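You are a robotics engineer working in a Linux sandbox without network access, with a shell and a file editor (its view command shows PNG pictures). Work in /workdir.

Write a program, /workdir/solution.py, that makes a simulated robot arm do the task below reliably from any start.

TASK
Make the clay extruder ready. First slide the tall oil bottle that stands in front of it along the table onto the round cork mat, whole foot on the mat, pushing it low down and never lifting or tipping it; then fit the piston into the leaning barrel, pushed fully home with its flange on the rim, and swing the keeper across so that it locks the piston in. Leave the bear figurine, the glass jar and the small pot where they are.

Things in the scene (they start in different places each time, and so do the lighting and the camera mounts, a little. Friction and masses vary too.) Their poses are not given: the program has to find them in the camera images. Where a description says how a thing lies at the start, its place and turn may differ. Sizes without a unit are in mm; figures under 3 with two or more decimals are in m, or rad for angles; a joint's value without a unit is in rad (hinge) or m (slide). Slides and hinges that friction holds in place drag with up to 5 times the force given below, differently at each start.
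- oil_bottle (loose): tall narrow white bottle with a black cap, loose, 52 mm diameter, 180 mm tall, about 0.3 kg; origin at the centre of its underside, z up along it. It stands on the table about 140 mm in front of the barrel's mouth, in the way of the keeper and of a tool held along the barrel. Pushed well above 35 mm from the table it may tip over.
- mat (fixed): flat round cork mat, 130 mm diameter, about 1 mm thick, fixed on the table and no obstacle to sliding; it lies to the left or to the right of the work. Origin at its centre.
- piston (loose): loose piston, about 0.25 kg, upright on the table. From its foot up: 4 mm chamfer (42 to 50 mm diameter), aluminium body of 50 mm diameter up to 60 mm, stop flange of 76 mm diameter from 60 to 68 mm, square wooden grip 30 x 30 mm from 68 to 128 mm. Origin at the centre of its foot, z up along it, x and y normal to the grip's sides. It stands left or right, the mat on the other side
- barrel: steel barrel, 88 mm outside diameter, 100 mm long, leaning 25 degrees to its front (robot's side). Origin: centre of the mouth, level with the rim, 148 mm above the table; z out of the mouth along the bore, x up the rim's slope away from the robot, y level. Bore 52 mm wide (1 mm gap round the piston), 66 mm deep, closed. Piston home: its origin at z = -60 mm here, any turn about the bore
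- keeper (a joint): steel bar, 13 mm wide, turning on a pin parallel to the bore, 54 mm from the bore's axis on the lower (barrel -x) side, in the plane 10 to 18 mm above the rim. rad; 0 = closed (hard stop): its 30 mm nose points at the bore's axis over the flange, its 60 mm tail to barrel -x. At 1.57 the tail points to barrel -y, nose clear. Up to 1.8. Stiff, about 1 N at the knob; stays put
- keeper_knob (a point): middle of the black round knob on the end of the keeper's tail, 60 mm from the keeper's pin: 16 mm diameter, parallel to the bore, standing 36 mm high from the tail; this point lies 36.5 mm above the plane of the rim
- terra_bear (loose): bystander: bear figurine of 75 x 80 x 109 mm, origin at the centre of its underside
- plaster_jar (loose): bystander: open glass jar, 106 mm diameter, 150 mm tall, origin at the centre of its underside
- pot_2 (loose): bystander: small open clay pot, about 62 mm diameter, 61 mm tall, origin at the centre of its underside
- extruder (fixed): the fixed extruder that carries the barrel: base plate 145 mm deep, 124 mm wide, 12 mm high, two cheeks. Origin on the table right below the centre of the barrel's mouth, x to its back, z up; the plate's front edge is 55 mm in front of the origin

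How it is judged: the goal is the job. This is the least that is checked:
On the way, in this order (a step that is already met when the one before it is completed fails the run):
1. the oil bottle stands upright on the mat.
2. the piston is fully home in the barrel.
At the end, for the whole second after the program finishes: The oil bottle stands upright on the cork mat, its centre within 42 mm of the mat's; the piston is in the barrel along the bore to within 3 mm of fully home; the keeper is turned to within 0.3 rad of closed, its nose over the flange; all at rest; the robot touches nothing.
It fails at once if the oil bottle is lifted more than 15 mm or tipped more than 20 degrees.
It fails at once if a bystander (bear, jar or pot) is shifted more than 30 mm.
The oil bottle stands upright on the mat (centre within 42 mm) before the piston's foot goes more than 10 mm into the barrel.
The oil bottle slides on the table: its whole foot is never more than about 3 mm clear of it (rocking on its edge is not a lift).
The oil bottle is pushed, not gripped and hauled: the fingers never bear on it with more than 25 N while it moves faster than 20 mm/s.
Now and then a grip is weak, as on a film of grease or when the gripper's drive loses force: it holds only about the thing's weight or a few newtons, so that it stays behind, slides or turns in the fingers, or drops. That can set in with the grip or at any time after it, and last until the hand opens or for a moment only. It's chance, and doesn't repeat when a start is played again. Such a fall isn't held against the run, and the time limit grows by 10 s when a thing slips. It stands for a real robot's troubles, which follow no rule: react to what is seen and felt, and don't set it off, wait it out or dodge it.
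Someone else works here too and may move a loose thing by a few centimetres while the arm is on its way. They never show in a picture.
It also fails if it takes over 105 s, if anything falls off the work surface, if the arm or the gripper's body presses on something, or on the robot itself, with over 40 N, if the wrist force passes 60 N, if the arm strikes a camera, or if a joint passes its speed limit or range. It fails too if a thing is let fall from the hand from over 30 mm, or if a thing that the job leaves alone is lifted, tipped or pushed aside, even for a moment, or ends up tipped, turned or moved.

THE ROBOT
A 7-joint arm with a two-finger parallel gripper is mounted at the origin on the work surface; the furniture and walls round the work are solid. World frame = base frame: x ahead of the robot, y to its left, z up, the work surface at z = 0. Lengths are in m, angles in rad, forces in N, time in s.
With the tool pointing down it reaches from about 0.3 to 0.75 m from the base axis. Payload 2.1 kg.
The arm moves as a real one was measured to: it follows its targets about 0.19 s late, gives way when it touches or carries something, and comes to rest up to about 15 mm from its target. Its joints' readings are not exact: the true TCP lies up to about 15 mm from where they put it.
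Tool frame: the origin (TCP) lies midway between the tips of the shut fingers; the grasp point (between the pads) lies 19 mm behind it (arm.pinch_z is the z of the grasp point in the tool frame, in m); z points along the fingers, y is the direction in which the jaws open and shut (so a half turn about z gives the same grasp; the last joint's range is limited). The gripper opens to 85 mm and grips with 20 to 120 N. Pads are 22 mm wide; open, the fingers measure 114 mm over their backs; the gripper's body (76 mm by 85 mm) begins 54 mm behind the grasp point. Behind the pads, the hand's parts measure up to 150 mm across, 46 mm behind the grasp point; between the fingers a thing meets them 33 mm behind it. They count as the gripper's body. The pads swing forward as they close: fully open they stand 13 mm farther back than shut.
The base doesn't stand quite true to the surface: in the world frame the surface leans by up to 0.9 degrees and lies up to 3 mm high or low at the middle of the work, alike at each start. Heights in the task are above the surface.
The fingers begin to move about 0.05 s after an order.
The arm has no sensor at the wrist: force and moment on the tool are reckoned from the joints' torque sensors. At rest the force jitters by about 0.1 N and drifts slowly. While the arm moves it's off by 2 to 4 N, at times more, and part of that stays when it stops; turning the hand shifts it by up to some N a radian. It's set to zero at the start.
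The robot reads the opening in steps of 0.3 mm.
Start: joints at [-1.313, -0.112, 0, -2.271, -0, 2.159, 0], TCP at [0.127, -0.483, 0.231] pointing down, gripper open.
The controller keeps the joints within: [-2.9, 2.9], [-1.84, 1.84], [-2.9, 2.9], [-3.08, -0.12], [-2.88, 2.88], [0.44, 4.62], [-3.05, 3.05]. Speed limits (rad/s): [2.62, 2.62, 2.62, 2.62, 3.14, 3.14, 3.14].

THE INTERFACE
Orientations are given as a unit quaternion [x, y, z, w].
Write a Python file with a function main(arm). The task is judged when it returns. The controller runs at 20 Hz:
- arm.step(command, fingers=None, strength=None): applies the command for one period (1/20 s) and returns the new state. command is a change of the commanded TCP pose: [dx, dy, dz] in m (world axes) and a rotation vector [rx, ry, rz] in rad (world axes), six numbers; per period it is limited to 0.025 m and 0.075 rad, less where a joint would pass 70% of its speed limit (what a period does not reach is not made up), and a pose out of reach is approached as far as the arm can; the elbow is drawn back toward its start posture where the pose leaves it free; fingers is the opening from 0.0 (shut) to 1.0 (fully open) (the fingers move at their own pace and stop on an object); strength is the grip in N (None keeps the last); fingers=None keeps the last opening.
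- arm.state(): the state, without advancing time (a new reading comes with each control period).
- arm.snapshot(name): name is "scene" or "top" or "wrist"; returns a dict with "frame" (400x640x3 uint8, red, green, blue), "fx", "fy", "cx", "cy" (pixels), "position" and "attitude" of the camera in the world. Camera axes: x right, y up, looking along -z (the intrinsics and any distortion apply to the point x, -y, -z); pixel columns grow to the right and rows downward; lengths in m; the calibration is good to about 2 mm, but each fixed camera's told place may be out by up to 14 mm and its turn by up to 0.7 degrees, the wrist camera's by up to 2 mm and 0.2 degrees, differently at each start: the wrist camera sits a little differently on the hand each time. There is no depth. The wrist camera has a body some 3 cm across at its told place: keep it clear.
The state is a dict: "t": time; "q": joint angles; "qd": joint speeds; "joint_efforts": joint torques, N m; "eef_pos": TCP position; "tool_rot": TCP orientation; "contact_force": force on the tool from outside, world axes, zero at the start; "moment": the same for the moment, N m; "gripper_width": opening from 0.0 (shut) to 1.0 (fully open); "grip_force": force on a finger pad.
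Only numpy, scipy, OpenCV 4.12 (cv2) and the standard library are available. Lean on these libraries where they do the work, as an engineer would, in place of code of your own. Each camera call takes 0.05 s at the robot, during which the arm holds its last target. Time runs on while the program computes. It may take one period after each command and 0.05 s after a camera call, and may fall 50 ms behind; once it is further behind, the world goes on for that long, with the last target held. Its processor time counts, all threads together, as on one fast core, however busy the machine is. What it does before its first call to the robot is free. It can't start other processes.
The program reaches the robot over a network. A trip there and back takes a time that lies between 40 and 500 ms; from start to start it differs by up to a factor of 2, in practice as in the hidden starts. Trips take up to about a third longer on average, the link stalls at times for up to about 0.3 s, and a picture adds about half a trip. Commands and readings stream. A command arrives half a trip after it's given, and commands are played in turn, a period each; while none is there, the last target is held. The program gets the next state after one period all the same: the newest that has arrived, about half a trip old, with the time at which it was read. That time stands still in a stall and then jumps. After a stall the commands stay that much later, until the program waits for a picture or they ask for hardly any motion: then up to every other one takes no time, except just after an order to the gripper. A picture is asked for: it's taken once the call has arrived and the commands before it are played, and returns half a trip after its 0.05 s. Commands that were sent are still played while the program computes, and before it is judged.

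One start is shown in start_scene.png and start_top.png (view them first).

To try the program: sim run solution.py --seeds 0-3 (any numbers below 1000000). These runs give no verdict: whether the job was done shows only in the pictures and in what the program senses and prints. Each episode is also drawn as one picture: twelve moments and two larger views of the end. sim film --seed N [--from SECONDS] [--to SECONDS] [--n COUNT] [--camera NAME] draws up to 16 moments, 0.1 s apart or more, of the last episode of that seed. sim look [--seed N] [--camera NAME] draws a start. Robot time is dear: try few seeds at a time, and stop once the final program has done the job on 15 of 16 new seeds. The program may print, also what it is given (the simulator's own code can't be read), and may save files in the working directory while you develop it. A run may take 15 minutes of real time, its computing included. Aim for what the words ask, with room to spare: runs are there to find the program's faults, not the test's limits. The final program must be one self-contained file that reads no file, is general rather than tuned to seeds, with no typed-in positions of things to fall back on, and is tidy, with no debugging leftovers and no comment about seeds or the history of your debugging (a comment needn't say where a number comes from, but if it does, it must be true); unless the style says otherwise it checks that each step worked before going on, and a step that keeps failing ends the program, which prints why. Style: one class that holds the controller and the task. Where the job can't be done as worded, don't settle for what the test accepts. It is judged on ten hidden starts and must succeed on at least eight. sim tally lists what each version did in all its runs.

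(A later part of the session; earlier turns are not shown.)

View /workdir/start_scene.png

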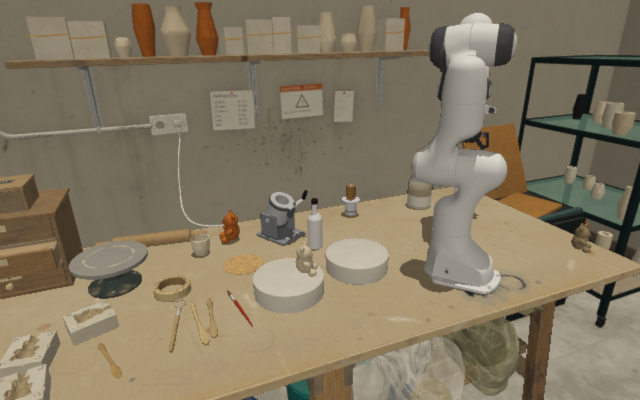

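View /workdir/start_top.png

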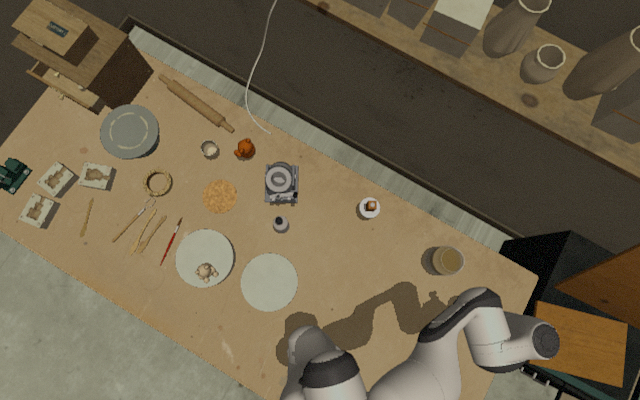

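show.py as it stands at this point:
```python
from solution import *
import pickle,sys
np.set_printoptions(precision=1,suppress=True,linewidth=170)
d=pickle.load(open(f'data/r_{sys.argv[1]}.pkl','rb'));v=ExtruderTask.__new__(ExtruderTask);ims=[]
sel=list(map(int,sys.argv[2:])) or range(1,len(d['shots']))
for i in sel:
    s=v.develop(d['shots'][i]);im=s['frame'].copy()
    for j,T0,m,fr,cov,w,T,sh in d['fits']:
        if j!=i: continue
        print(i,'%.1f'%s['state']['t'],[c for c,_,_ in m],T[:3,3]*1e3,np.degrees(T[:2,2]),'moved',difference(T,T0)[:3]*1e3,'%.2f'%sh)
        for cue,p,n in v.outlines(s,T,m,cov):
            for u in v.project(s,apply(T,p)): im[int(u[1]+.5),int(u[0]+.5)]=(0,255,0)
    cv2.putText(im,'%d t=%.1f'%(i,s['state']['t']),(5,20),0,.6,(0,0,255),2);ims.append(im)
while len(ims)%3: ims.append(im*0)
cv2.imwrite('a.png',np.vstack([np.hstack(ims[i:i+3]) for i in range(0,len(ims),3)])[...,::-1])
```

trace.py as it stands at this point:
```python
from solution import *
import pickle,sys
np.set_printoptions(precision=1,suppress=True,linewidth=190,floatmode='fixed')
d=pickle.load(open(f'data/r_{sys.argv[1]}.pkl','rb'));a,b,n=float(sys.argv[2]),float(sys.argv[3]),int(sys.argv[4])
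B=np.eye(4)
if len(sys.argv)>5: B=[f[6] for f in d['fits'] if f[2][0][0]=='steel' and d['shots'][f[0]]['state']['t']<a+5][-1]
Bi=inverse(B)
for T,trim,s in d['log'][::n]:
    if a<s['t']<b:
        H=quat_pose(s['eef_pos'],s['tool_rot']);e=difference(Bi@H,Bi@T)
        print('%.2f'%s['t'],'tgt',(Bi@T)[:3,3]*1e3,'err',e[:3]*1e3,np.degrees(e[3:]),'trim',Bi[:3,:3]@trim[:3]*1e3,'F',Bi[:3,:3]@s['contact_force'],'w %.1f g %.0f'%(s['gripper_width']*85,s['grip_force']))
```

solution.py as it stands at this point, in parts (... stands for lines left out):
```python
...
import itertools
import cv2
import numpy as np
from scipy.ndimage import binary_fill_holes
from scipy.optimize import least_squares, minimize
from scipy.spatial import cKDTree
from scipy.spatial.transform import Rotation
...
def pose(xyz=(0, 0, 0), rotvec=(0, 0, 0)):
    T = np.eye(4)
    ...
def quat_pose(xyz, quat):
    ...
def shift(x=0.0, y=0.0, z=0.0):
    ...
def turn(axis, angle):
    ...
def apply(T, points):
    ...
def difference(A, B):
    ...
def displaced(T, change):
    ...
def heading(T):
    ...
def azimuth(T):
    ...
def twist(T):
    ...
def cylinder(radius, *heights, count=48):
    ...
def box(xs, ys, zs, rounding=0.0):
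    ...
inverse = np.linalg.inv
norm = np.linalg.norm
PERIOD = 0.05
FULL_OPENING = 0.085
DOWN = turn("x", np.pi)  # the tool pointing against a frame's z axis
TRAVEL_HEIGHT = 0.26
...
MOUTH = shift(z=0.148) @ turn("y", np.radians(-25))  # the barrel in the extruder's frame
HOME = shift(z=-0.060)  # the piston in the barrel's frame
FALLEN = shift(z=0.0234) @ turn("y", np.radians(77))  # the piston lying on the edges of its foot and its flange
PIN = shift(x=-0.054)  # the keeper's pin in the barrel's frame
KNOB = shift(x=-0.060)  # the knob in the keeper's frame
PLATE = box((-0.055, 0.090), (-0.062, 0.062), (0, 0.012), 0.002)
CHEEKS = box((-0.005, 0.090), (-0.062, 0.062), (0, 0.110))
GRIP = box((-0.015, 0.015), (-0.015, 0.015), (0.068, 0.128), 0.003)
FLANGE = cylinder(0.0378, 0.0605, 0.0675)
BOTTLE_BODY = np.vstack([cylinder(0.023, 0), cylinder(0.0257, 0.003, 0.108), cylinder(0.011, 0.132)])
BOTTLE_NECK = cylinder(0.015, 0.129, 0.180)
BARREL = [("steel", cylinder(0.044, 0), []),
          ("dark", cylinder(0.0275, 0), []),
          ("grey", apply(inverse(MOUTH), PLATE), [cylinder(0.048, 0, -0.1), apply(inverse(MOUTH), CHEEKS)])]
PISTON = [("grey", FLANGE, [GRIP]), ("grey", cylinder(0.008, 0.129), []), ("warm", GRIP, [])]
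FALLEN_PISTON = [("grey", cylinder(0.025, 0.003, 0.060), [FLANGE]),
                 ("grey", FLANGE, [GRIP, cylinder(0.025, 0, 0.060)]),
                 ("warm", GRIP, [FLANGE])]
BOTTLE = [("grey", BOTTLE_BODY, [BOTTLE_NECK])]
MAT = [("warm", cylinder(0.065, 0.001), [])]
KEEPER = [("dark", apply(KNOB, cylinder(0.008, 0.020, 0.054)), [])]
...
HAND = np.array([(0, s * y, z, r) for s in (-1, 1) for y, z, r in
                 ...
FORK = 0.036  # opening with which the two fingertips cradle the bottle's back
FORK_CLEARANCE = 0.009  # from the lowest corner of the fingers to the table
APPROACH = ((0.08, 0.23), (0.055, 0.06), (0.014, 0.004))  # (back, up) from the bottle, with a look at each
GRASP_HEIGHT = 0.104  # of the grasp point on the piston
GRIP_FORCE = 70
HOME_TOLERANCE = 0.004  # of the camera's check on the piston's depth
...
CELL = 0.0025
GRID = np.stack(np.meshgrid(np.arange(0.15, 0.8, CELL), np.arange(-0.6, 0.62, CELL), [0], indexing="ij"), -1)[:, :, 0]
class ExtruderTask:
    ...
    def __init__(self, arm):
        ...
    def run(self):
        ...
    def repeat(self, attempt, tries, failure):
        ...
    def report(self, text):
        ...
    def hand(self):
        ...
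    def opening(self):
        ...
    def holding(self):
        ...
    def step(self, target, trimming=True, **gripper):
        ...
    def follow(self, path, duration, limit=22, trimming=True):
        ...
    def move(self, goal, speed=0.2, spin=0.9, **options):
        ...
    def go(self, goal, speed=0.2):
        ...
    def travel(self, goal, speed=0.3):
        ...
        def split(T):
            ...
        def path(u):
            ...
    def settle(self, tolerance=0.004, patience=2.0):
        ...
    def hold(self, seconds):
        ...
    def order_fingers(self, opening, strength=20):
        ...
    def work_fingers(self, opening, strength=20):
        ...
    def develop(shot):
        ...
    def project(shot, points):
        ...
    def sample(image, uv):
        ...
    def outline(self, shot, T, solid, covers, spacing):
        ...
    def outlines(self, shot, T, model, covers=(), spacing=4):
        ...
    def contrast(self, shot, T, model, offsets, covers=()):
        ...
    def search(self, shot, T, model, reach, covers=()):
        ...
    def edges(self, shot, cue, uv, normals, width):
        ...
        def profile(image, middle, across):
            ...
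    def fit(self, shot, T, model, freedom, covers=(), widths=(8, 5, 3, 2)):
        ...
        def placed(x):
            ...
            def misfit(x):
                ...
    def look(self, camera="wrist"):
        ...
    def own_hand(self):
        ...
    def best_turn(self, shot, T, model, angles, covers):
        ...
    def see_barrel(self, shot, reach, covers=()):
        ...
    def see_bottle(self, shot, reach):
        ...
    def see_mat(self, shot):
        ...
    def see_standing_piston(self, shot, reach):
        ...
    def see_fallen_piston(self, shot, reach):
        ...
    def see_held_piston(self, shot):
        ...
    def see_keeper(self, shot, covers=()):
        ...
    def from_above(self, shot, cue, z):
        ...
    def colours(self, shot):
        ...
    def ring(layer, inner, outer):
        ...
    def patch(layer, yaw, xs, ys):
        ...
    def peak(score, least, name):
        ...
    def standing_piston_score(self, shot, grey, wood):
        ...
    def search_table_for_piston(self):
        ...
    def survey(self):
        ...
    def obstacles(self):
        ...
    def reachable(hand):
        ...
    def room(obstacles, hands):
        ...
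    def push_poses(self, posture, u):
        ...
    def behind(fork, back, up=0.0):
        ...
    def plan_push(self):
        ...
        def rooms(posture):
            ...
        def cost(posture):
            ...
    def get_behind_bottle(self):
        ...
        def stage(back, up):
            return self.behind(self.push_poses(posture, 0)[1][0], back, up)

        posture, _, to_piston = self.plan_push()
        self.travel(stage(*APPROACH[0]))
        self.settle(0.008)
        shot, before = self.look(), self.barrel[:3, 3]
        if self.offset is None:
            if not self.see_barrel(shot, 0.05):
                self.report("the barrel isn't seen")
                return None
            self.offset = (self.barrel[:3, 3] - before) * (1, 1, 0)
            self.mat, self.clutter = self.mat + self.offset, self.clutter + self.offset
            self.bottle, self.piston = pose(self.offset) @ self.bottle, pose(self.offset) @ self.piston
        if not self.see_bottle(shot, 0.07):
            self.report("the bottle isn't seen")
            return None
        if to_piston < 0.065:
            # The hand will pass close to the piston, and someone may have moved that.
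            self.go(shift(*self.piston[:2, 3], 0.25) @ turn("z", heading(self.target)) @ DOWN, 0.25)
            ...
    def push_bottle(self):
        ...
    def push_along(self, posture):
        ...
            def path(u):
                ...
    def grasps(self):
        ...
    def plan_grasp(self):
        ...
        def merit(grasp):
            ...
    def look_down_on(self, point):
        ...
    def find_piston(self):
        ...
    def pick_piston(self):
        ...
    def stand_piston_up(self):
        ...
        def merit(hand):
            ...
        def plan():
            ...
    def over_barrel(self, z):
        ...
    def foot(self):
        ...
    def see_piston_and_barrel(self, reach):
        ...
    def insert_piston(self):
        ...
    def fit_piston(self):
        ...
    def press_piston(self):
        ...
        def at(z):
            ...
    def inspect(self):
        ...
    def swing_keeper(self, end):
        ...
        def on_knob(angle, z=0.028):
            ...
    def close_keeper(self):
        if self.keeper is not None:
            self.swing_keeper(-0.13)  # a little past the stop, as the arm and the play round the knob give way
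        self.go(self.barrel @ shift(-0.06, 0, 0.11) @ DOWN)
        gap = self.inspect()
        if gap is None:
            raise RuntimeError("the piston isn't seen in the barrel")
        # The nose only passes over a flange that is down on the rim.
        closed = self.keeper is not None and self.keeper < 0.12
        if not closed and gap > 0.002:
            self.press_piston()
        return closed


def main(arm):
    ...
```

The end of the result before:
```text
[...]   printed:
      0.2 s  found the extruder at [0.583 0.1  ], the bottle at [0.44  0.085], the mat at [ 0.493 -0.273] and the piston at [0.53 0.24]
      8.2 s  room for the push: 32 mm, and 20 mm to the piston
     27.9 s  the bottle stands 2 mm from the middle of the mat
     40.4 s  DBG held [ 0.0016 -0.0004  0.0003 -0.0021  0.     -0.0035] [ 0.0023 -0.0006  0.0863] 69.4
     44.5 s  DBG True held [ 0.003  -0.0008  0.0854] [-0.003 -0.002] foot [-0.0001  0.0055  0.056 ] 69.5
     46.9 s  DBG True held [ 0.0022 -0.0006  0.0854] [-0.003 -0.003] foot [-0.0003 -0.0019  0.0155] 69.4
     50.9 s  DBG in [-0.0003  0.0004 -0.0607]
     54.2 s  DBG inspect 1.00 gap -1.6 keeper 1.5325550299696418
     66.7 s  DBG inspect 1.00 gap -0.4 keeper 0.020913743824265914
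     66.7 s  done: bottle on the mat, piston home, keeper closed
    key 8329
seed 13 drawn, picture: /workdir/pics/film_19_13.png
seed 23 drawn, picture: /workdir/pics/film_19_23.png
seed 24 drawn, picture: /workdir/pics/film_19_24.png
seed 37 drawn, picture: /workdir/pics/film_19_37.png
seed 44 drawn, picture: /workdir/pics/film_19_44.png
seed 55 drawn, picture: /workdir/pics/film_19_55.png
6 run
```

```bash
cd /workdir; python3 - <<'E'
from solution import *
import pickle
np.set_printoptions(precision=3,suppress=True)
for k,t,p in (('3638',5.3,(.49,.302)),('7589',10.0,(.515,.315)),('0773',7.6,(.54,.435)),('8861',26.4,(.455,-.38)),('4283',5.8,(.475,-.323))):
    d=pickle.load(open(f'data/r_{k}.pkl','rb'))
    T=np.array([l[2]['t'] for l in d['log']]);P=np.array([l[2]['eef_pos'] for l in d['log']])
    P0=np.array([*p,0])+(.015,-.008,.008)
    D=norm(P-P0,axis=1);i=np.searchsorted(T,t);print(k,P[i],'dist',D[i].round(3),'xy',norm((P[i]-P0)[:2]).round(3),'before',D[max(0,i-30):i:5],'min earlier',D[:i-3].min().round(3))
E
python3 show.py 3352 | tail -20
```

View /workdir/pics/film_19_44.png

```text
3638 [0.39  0.237 0.247] dist 0.271 xy 0.128 before [0.304 0.28  0.275 0.274 0.273 0.272] min earlier 0.272
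7589 [0.484 0.321 0.229] dist 0.227 xy 0.048 before [0.249 0.246 0.243 0.243 0.243 0.238] min earlier 0.238
0773 [0.525 0.272 0.245] dist 0.285 xy 0.158 before [0.294 0.293 0.292 0.291 0.293 0.29 ] min earlier 0.289
8861 [ 0.512 -0.307  0.251] dist 0.259 xy 0.091 before [0.529 0.476 0.426 0.382 0.336 0.298] min earlier 0.279
4283 [ 0.428 -0.141  0.211] dist 0.285 xy 0.2 before [0.307 0.308 0.309 0.311 0.31  0.304] min earlier 0.284
6 21.6 ['grey'] [ 477.7 -146.3    9. ] [-0.8 -0.8] moved [-0.3  0.1 -0.7] 0.86
6 21.6 ['warm'] [ 476.8 -231.7    3.7] [0. 0.] moved [-1.1 -1.8 -5.3] 1.00
7 27.1 ['grey'] [ 473.5 -231.5    9.6] [-0.9 -0.1] moved [-1.2  1.9  0.7] 1.00
7 27.1 ['warm'] [ 476.1 -233.     6.9] [0. 0.] moved [-0.3 -0.8 -2.7] 1.00
8 31.8 ['grey', 'grey', 'warm'] [653.2 300.6  14.6] [-2.5 -0.4] moved [ 0.1  0.3 -0.1] 1.00
9 34.4 ['grey', 'grey', 'warm'] [651.7 301.7  15.3] [-2.5 -0.2] moved [-0.9 -0.6  0.6] 0.93
10 40.2 ['grey', 'grey', 'warm'] [652.7 302.2  38.9] [-2.9 -0.3] moved [-0.5  0.7  3.7] 0.85
10 40.2 ['grey', 'grey', 'warm'] [652.1 302.2  38.3] [-2.3 -0.4] moved [ 0.4 -0.  -0.5] 0.83
11 45.9 ['grey', 'grey', 'warm'] [602.3  57.8 212.9] [-25.1  -6.7] moved [-0.3  0.7  0.4] 0.78
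11 45.9 ['grey', 'grey', 'warm'] [602.7  57.3 212.4] [-25.2  -6.3] moved [ 0.1  0.3 -0.4] 0.77
11 45.9 ['steel', 'grey'] [628.5  56.7 162.8] [-25.6  -5. ] moved [-1.7 -1.   1.4] 0.97
12 48.1 ['grey', 'grey', 'warm'] [622.7  55.5 175.2] [-25.3  -5.5] moved [-1.9 -0.   0.8] 0.72
12 48.1 ['grey', 'grey', 'warm'] [623.1  55.  174.8] [-25.4  -5. ] moved [ 0.2  0.4 -0.5] 0.71
12 48.1 ['steel', 'grey'] [628.   57.6 162.5] [-25.5  -5.2] moved [-0.5  0.9 -0.3] 0.96
13 56.1 ['steel', 'grey'] [627.6  57.1 162.8] [-25.5  -5.1] moved [-0.5  1.5  0.3] 0.97
13 56.1 ['grey', 'warm'] [653.6  62.8 108.4] [-25.5  -5.1] moved [-0.7  0.3 -0.9] 1.00
13 56.1 ['dark'] [586.3  48.2 126. ] [-25.5  -5.1] moved [  5.5   2.5 -12.3] 1.00
14 68.0 ['steel', 'grey'] [627.4  59.4 163.2] [-26.1  -5.1] moved [-1.4  1.1  0.5] 0.92
14 68.0 ['grey', 'warm'] [654.7  64.6 110.2] [-26.1  -5.1] moved [-0.  -0.1  0.1] 1.00
14 68.0 ['dark'] [585.8  49.1 130.9] [-26.1  -5.1] moved [ 4.9  1.  -7.4] 1.00
```

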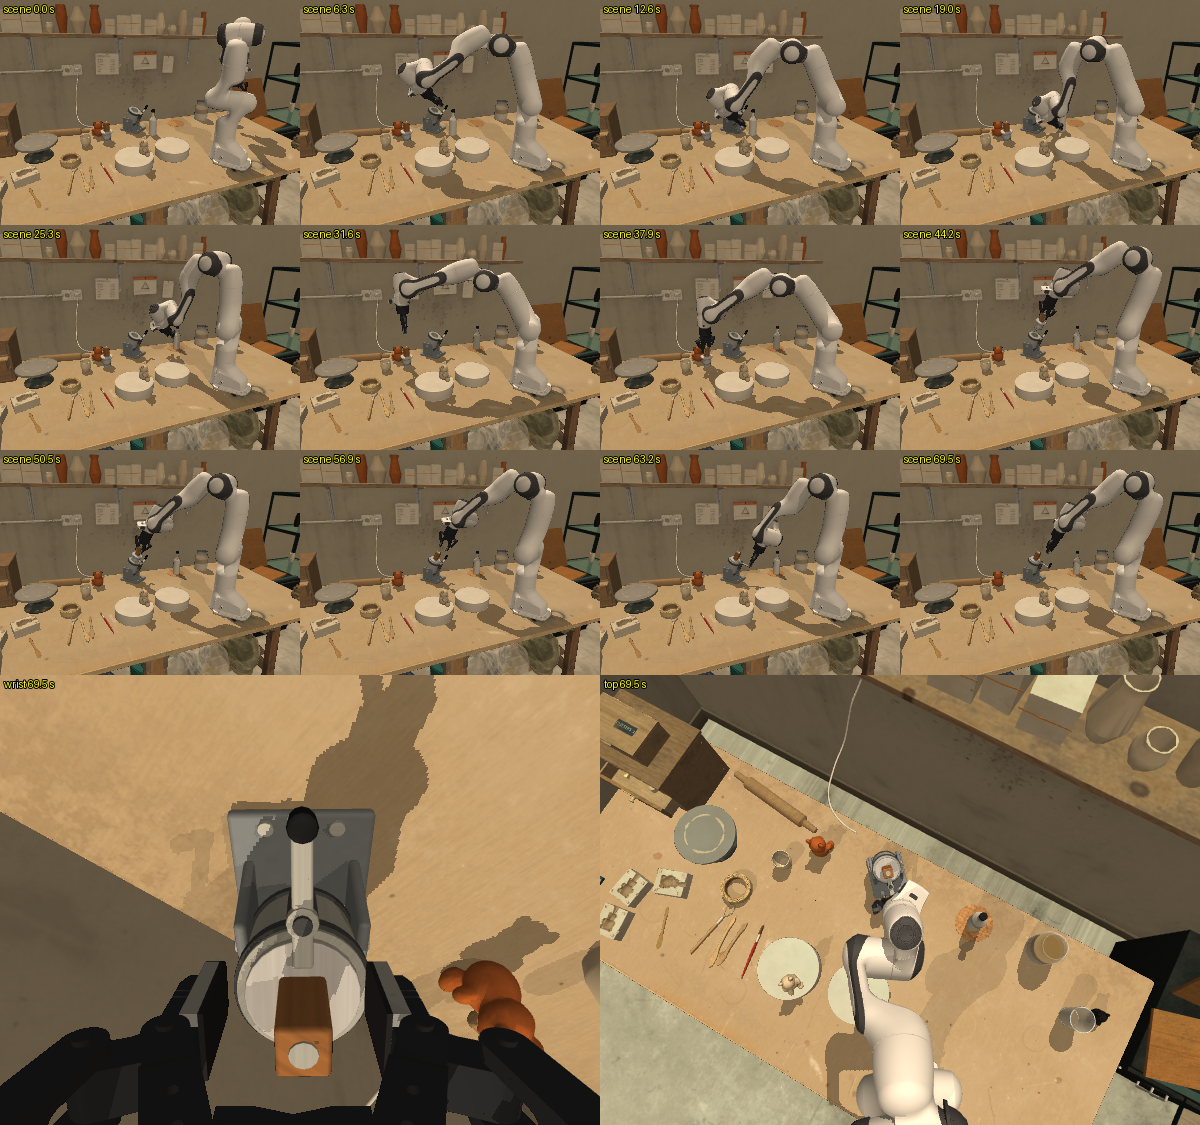

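```bash
cd /workdir; python3 trace.py 3638 58 66 4 b; python3 show.py 3638 14 15 | tail -3; python3 show.py 3638 13 14 2 | tail -8
```

View /workdir/pics/film_19_24.png

```text
58.01 tgt [-49.3 -59.8  28.0] err [-2.5 -0.8  5.4] [0.1 0.2 0.4] trim [8.0 1.8 4.1] F [ 1.1  0.6 -0.4] w 45.9 g 0
58.20 tgt [-49.3 -59.8  28.0] err [-0.1 -0.0  5.8] [0.1 0.0 0.3] trim [8.5 1.9 2.7] F [ 2.2  0.1 -1.3] w 45.9 g 0
58.39 tgt [-49.3 -59.8  28.0] err [0.9 0.2 5.9] [ 0.0 -0.0  0.2] trim [8.6 1.9 1.6] F [0.4 0.3 0.9] w 45.9 g 0
58.59 tgt [-51.4 -59.9  28.0] err [2.9 0.1 4.7] [-0.1  0.0  2.0] trim [8.5 1.8 0.2] F [ 1.3 -0.9  0.6] w 42.4 g 0
58.81 tgt [-56.7 -59.9  28.0] err [ 7.9 -0.1  3.3] [-0.1  0.1  6.5] trim [ 8.2  1.9 -1.1] F [ 0.7  0.6 -0.5] w 20.1 g 0
59.01 tgt [-63.2 -59.3  28.0] err [14.0 -0.9  1.6] [-0.2  0.1  9.8] trim [ 7.8  1.9 -1.9] F [1.8 0.2 1.2] w 20.1 g 0
59.21 tgt [-69.7 -57.9  28.0] err [17.9 -1.8 -0.6] [-0.2  0.1 10.9] trim [ 6.5  2.0 -2.3] F [ 2.0 -2.0  1.1] w 20.1 g 0
59.41 tgt [-75.9 -55.9  28.0] err [22.2 -2.9 -1.3] [-0.2 -0.4 12.1] trim [ 5.0  1.8 -2.3] F [ 2.1 -2.4 -1.2] w 20.1 g 1
59.61 tgt [-81.9 -53.1  28.0] err [27.5 -4.5 -1.5] [-0.1 -1.1 12.7] trim [ 3.3  1.6 -2.8] F [ 5.5 -3.2 -0.7] w 20.1 g 2
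59.81 tgt [-87.5 -49.8  28.0] err [30.5 -7.1 -1.6] [-0.1 -1.5 12.9] trim [ 1.6  1.4 -3.4] F [ 5.6 -3.4  2.5] w 20.1 g 3
60.01 tgt [-92.7 -45.8  28.0] err [ 29.3 -10.5  -1.6] [-0.2 -1.3 13.1] trim [-0.1  1.6 -3.9] F [ 3.4 -6.6  2.9] w 20.1 g 3
60.19 tgt [-97.5 -41.3  28.0] err [ 27.2 -13.9  -1.5] [-0.3 -1.1 13.8] trim [-1.8  2.5 -4.5] F [ 4.6 -5.3  2.6] w 20.1 g 3
60.42 tgt [-101.8  -36.3   28.0] err [ 22.7 -16.3  -1.4] [-0.5 -0.7 13.3] trim [-3.5  3.7 -5.1] F [ 3.4 -5.9  6.8] w 20.1 g 3
60.61 tgt [-105.4  -30.9   28.0] err [ 18.9 -18.4  -1.4] [-0.6 -0.3 13.8] trim [-5.2  5.0 -5.6] F [ 2.4 -9.1  6.3] w 20.1 g 3
60.81 tgt [-108.5  -25.1   28.0] err [ 13.4 -18.7  -2.4] [-0.6  0.2 14.0] trim [-6.6  6.4 -5.6] F [ 1.8 -7.9  6.4] w 20.1 g 3
60.99 tgt [-110.9  -19.0   28.0] err [  8.7 -18.3  -3.6] [-0.5  0.6 14.8] trim [-7.6  7.7 -4.8] F [ 2.4 -8.2  4.6] w 20.1 g 3
61.21 tgt [-112.7  -12.6   28.0] err [  3.5 -16.3  -4.4] [-0.2  0.9 14.4] trim [-7.7  8.8 -3.6] F [-0.2 -5.8  2.6] w 20.1 g 3
61.40 tgt [-113.7   -6.1   28.0] err [ -0.1 -15.1  -4.3] [-0.0  1.0 14.8] trim [-7.2  9.3 -2.4] F [ 0.2 -7.8  2.4] w 20.1 g 3
61.61 tgt [-114.0    0.4   28.0] err [ -3.3 -13.0  -4.2] [ 0.2  0.9 14.5] trim [-6.1  9.2 -1.5] F [ 1.0 -9.6  1.9] w 20.1 g 2
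61.81 tgt [-113.7    5.7   28.0] err [ -5.4 -10.9  -4.1] [ 0.4  0.8 13.2] trim [-4.7  8.5 -0.8] F [ 2.2 -5.7 -1.1] w 20.1 g 2
62.01 tgt [-113.5    7.8   28.0] err [-6.4 -6.8 -4.0] [0.4 0.5 9.0] trim [-3.2  7.7 -0.1] F [ 0.2 -6.2 -2.1] w 20.1 g 2
62.21 tgt [-113.5    7.8   28.0] err [-6.7 -3.7 -3.7] [0.3 0.3 4.5] trim [-1.6  7.2  0.5] F [-0.8 -6.8 -3.1] w 20.1 g 2
62.40 tgt [-113.5    7.8   28.0] err [-6.6 -3.3 -3.5] [0.1 0.2 2.7] trim [0.1 7.1 1.0] F [-0.8 -6.3 -3.4] w 20.1 g 2
62.62 tgt [-113.5    7.8   28.0] err [-6.4 -3.2 -3.5] [0.1 0.2 2.1] trim [1.9 7.8 1.6] F [-1.0 -5.6 -3.8] w 20.1 g 2
62.80 tgt [-115.9    6.6   26.7] err [-3.9 -2.0 -2.1] [0.0 0.1 1.1] trim [2.3 8.1 1.7] F [-2.2 -4.7 -3.2] w 20.1 g 2
63.01 tgt [-119.1    4.9   25.0] err [-0.6 -0.4 -0.4] [ 0.0  0.0 -0.2] trim [2.3 8.1 1.7] F [-2.2 -5.3 -3.7] w 20.1 g 2
63.21 tgt [-119.9    4.5   24.5] err [0.2 0.1 0.0] [-0.0 -0.0 -0.5] trim [2.3 8.1 1.7] F [-2.0 -5.3 -3.7] w 20.1 g 2
63.41 tgt [-119.9    4.5   24.5] err [-0.3  1.9  0.0] [ 0.0 -0.0  0.3] trim [2.3 8.1 1.7] F [-3.0 -2.0 -1.6] w 35.6 g 0
63.61 tgt [-119.9    4.5   24.5] err [-0.7  3.2  0.0] [ 0.1 -0.0  0.8] trim [2.3 8.1 1.7] F [-1.9 -0.3 -1.0] w 50.0 g 0
63.82 tgt [-119.9    4.5   28.3] err [-0.8  3.6 -3.7] [ 0.1 -0.0  1.0] trim [2.4 7.5 1.7] F [-2.0 -0.5 -1.2] w 50.0 g 0
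64.01 tgt [-119.8    4.5   50.8] err [ -0.9   3.9 -26.2] [ 0.1 -0.0  1.2] trim [2.7 6.3 1.7] F [-1.7 -0.3 -1.3] w 50.0 g 0
64.21 tgt [-119.7    4.5   82.0] err [  1.7   5.9 -53.9] [ 0.6 -0.4  0.9] trim [2.8 5.1 1.6] F [-1.4 -4.6 -1.3] w 50.0 g 0
64.41 tgt [-119.7    4.4   94.5] err [  2.7   6.5 -50.3] [0.8 0.1 0.1] trim [2.1 3.8 1.4] F [ 1.0 -1.4 -0.6] w 50.0 g 0
64.61 tgt [-109.0    3.6   97.3] err [ -4.1   8.9 -24.5] [ 0.6 -0.1 -1.1] trim [0.9 2.6 1.3] F [-1.3 -0.7 -1.2] w 50.0 g 0
64.82 tgt [-82.4   1.7 104.2] err [-29.3   8.9 -13.0] [-0.0 -0.9 -3.2] trim [-0.7  1.3  1.2] F [-3.4 -0.3 -0.5] w 50.0 g 0
65.01 tgt [-63.2   0.2 109.2] err [-44.0   6.7 -12.7] [-0.2 -1.1 -4.1] trim [-1.2  0.1  2.2] F [-4.5 -1.4 -1.6] w 50.0 g 0
65.21 tgt [-60.0   0.0 110.0] err [-27.4   4.3  -4.7] [-0.1 -1.2 -2.5] trim [-1.4 -0.9  2.2] F [-1.9 -3.2  0.5] w 50.0 g 0
65.42 tgt [-60.0   0.0 110.0] err [-8.4  0.9  3.3] [-0.1 -1.3 -1.1] trim [-1.5 -1.4  1.0] F [-1.0 -2.2 -0.3] w 50.0 g 0
65.61 tgt [-60.0   0.0 110.0] err [-5.2 -2.0  2.7] [-0.2 -1.0 -0.8] trim [-1.1 -1.2 -0.5] F [-1.4 -0.7 -2.3] w 50.0 g 0
65.80 tgt [-60.0   0.0 110.0] err [-5.5 -4.6  0.3] [-0.3 -0.6 -0.5] trim [ 0.0 -0.2 -1.0] F [-0.2 -1.5  0.6] w 50.0 g 0
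14 67.4 ['steel', 'grey'] [559.4 119.8 159.8] [-26.3  -0.5] moved [ 1.1  0.2 -0.8] 0.89
14 67.4 ['grey', 'warm'] [587.1 120.6 106.3] [-26.3  -0.5] moved [ 0.1  0.3 -0.2] 1.00
14 67.4 ['dark'] [515.8 118.1 128.2] [-26.3  -0.5] moved [ 4.3  0.1 -6.9] 1.00
13 54.8 ['steel', 'grey'] [561.8 116.2 160.6] [-26.1  -0.4] moved [-0.1  2.  -0.4] 0.96
13 54.8 ['grey', 'warm'] [588.7 117.4 105.7] [-26.1  -0.4] moved [-0.4  0.7 -1.5] 1.00
13 54.8 ['dark'] [519.3 115.7 124.8] [-26.1  -0.4] moved [  5.6   1.1 -11.2] 1.00
14 67.4 ['steel', 'grey'] [559.4 119.8 159.8] [-26.3  -0.5] moved [ 1.1  0.2 -0.8] 0.89
14 67.4 ['grey', 'warm'] [587.1 120.6 106.3] [-26.3  -0.5] moved [ 0.1  0.3 -0.2] 1.00
14 67.4 ['dark'] [515.8 118.1 128.2] [-26.3  -0.5] moved [ 4.3  0.1 -6.9] 1.00
2 8.2 ['grey', 'grey', 'warm'] [489.1 268.7   8.6] [-2.2 -0.3] moved [ 3.5 -3.2  8.6] 1.00
Traceback (most recent call last):
  File "/workdir/show.py", line 7, in <module>
    s=v.develop(d['shots'][i]);im=s['frame'].copy()
                ~~~~~~~~~~^^^
IndexError: list index out of range
```

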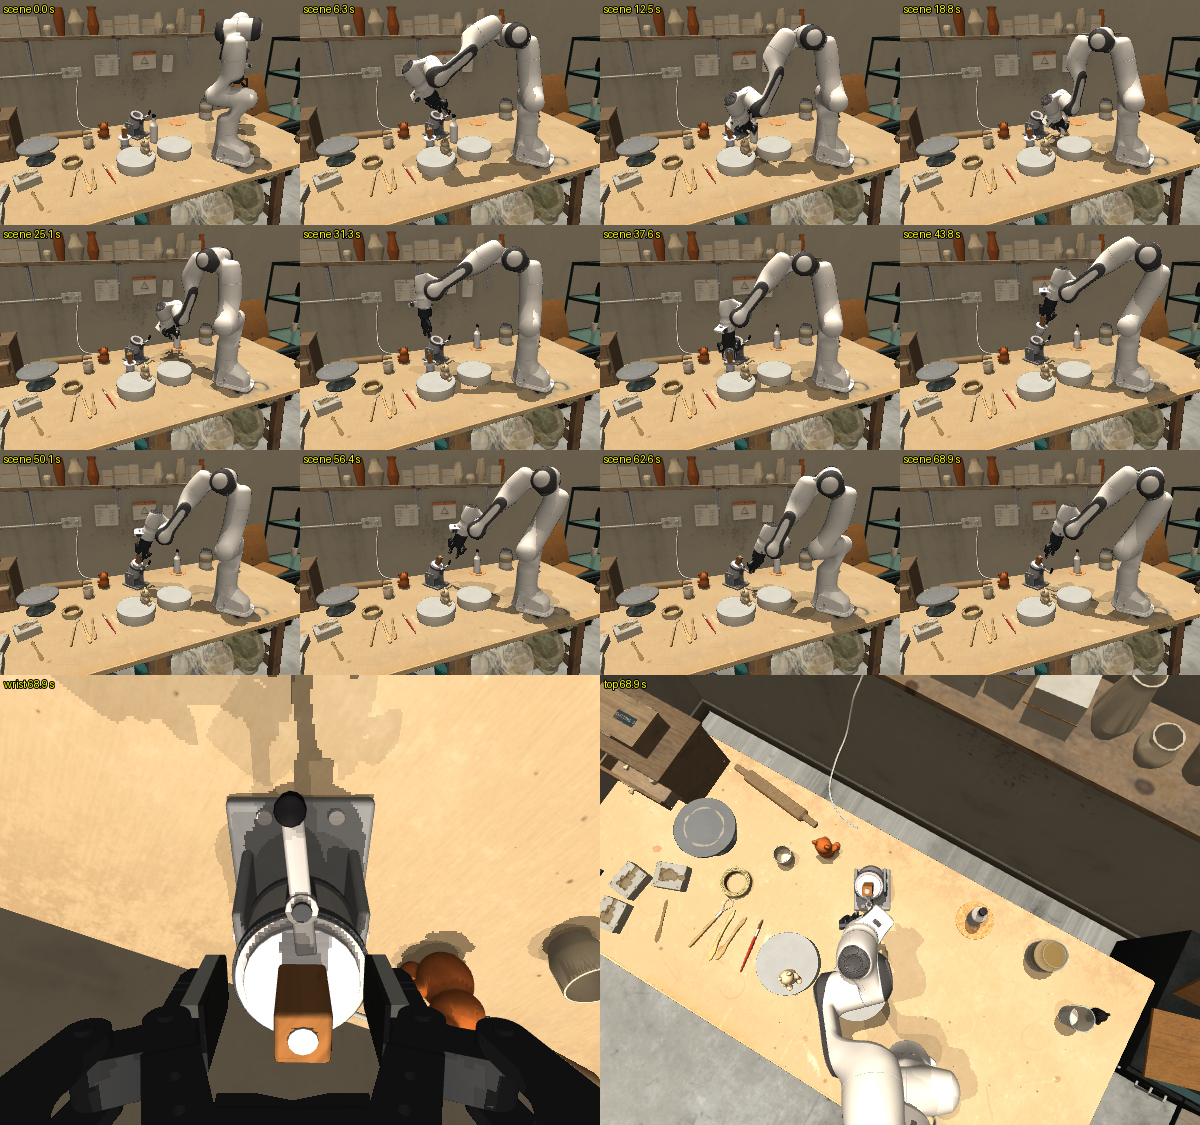

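```bash
cd /workdir; sed -i 's/self.swing_keeper(-0.13)/self.swing_keeper(-0.22)/; s/shift(\*self.piston\[:2, 3\], 0.25) @ turn("z", heading(self.target))/shift(*self.piston[:2, 3], 0.2) @ turn("z", heading(self.target))/' solution.py
cat > drop_tail.py <<'E'

_Dev=Dev
class Dev(_Dev):
    n=None;count=0
    def step(s,target,trimming=True,**g):
        if s.n is None and s.held is not None and s.holding and target[2,3]>.15: s.n=0
        if s.n is not None:
            s.n+=1
            when=WHEN[int(abs(s.shots[0]['position'][0])*1e6)%10000%len(WHEN)]
            if s.n==when: g=dict(fingers=.42);print('DROP at',s.state['t'],s.hand[:3,3])
            if s.n==when+8: g=dict(fingers=0,strength=70)
        super().step(target,trimming,**g)
WHEN=[40,85,25]
E
cat solution.py dev_tail.py drop_tail.py > drop.py; sim run drop.py --seeds 0,4,12 | grep -v DBG
```

```text
seed 0: stopped at 105.01 s: out of time (105.01 s, 1.83 s of it while the program computed)
  peaks (forces smoothed over 0.04 s; joint_speed as a share of its limit): {'wrist_N': 12.55, 'joint_speed': 0.6}
  printed:
      0.3 s  found the extruder at [ 0.59  -0.033], the bottle at [0.458 0.007], the mat at [ 0.445 -0.24 ] and the piston at [0.55  0.342]
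      6.1 s  room for the push: 32 mm, and 86 mm to the piston
     26.5 s  the bottle stands 2 mm from the middle of the mat
    DROP at 44.95 [ 0.52764462 -0.01593685  0.28777041]
     45.8 s  the piston did not go in
     48.3 s  the piston slipped out of the hand
     54.1 s  the piston lies at [0.451 0.126]
seed 4: ran (74.43 s, 3.58 s of it while the program computed)
  peaks (forces smoothed over 0.04 s; joint_speed as a share of its limit): {'wrist_N': 3.53, 'joint_speed': 0.42}
  printed:
      0.3 s  found the extruder at [ 0.578 -0.005], the bottle at [0.443 0.017], the mat at [0.545 0.372] and the piston at [ 0.463 -0.18 ]
      7.9 s  room for the push: 32 mm, and 60 mm to the piston
     28.1 s  the bottle stands 4 mm from the middle of the mat
    DROP at 43.6 [ 0.53532314 -0.04509352  0.28063097]
     45.4 s  the piston slipped out of the hand
     51.2 s  the piston lies at [ 0.561 -0.027]
     56.8 s  the fallen piston isn't seen
     59.4 s  the piston lies at [ 0.561 -0.027]
     64.9 s  the fallen piston isn't seen
     67.5 s  the piston lies at [ 0.561 -0.029]
     72.9 s  the fallen piston isn't seen
     72.9 s  stopped: the piston did not get home in 4 tries
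    key 8502
seed 12: ran (70.88 s, 3.62 s of it while the program computed)
  peaks (forces smoothed over 0.04 s; joint_speed as a share of its limit): {'wrist_N': 3.86, 'joint_speed': 0.31}
  printed:
      0.2 s  found the extruder at [0.63  0.172], the bottle at [0.488 0.185], the mat at [ 0.473 -0.273] and the piston at [0.535 0.347]
      8.8 s  room for the push: 32 mm, and 32 mm to the piston
     32.4 s  the bottle stands 7 mm from the middle of the mat
    DROP at 45.925 [0.54116157 0.34026215 0.2987223 ]
     48.5 s  the piston slipped out of the hand
     54.4 s  the piston lies at [ 0.59  -0.323]
     57.8 s  the fallen piston isn't seen
     60.0 s  the piston lies at [ 0.59  -0.323]
     63.5 s  the fallen piston isn't seen
     65.7 s  the piston lies at [ 0.59  -0.323]
     69.4 s  the fallen piston isn't seen
     69.4 s  stopped: the piston did not get home in 4 tries
    key 5411
seed 0 drawn, picture: /workdir/pics/film_22_0.png
seed 4 drawn, picture: /workdir/pics/film_22_4.png
seed 12 drawn, picture: /workdir/pics/film_22_12.png
3 run
```

View /workdir/pics/film_22_0.png

```bash
cd /workdir; python3 - <<'E'
from solution import *
import pickle
ims=[]
for k in ('8502','5411'):
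    d=pickle.load(open(f'data/r_{k}.pkl','rb'));S=d['shots'];i=[j for j,s in enumerate(S) if s['cam']=='top'][1]
    ims.append(np.hstack([cv2.resize(S[i]['frame'][100:300,160:480],None,fx=2,fy=2),S[i+1]['frame'],S[i-1]['frame']]))
cv2.imwrite('a.png',np.vstack(ims)[...,::-1])
E
sim film --seed 12 --from 45.8 --to 48.5 --n 12 --camera scene
```

View /workdir/a.png

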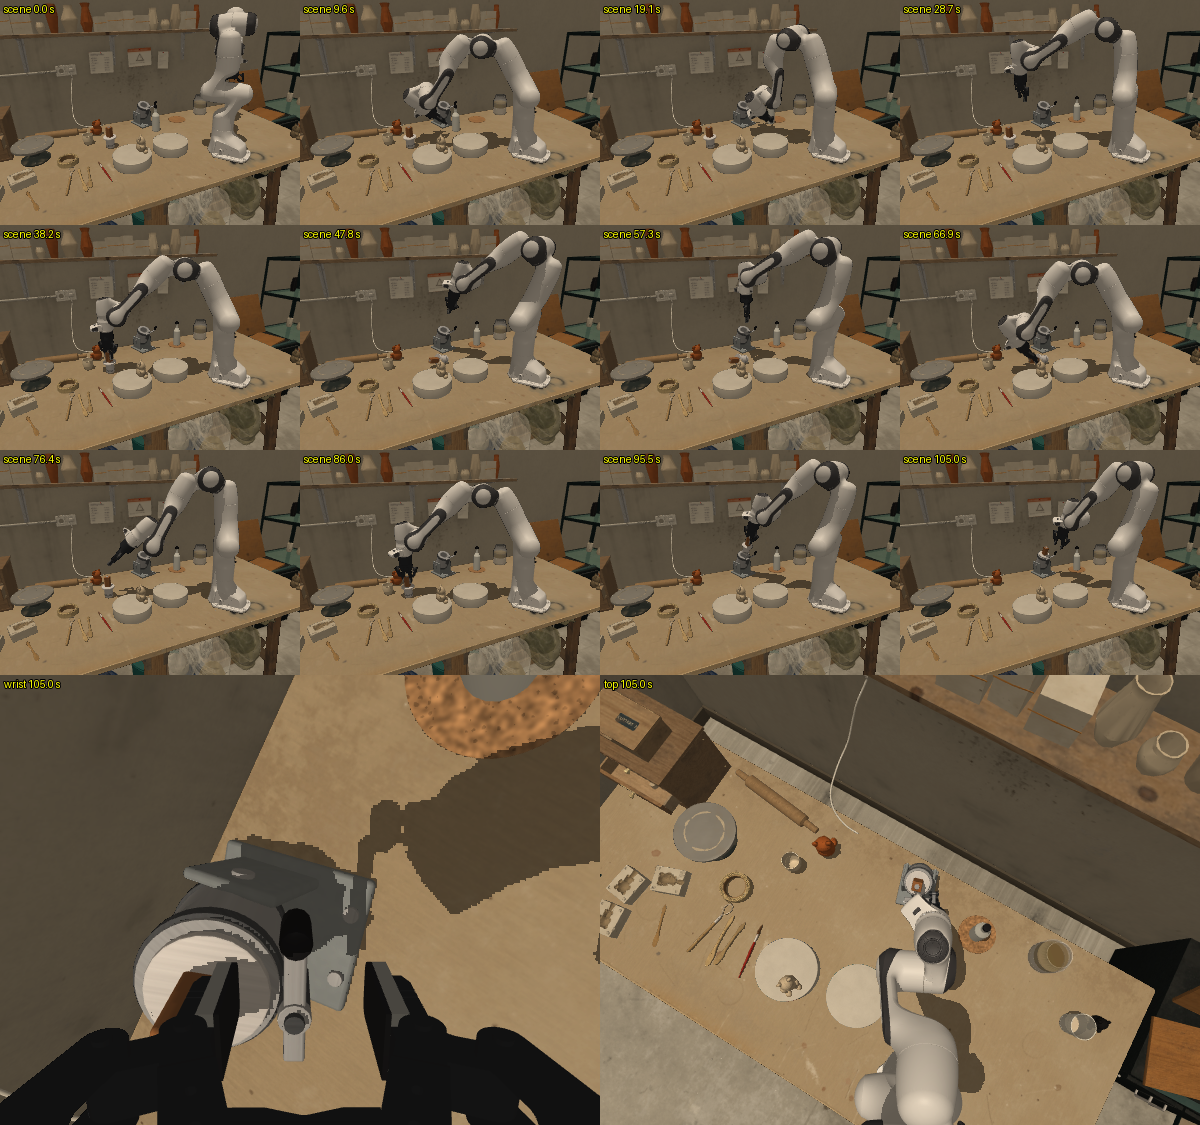

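```text
picture: /workdir/pics/part_0_12.png
```

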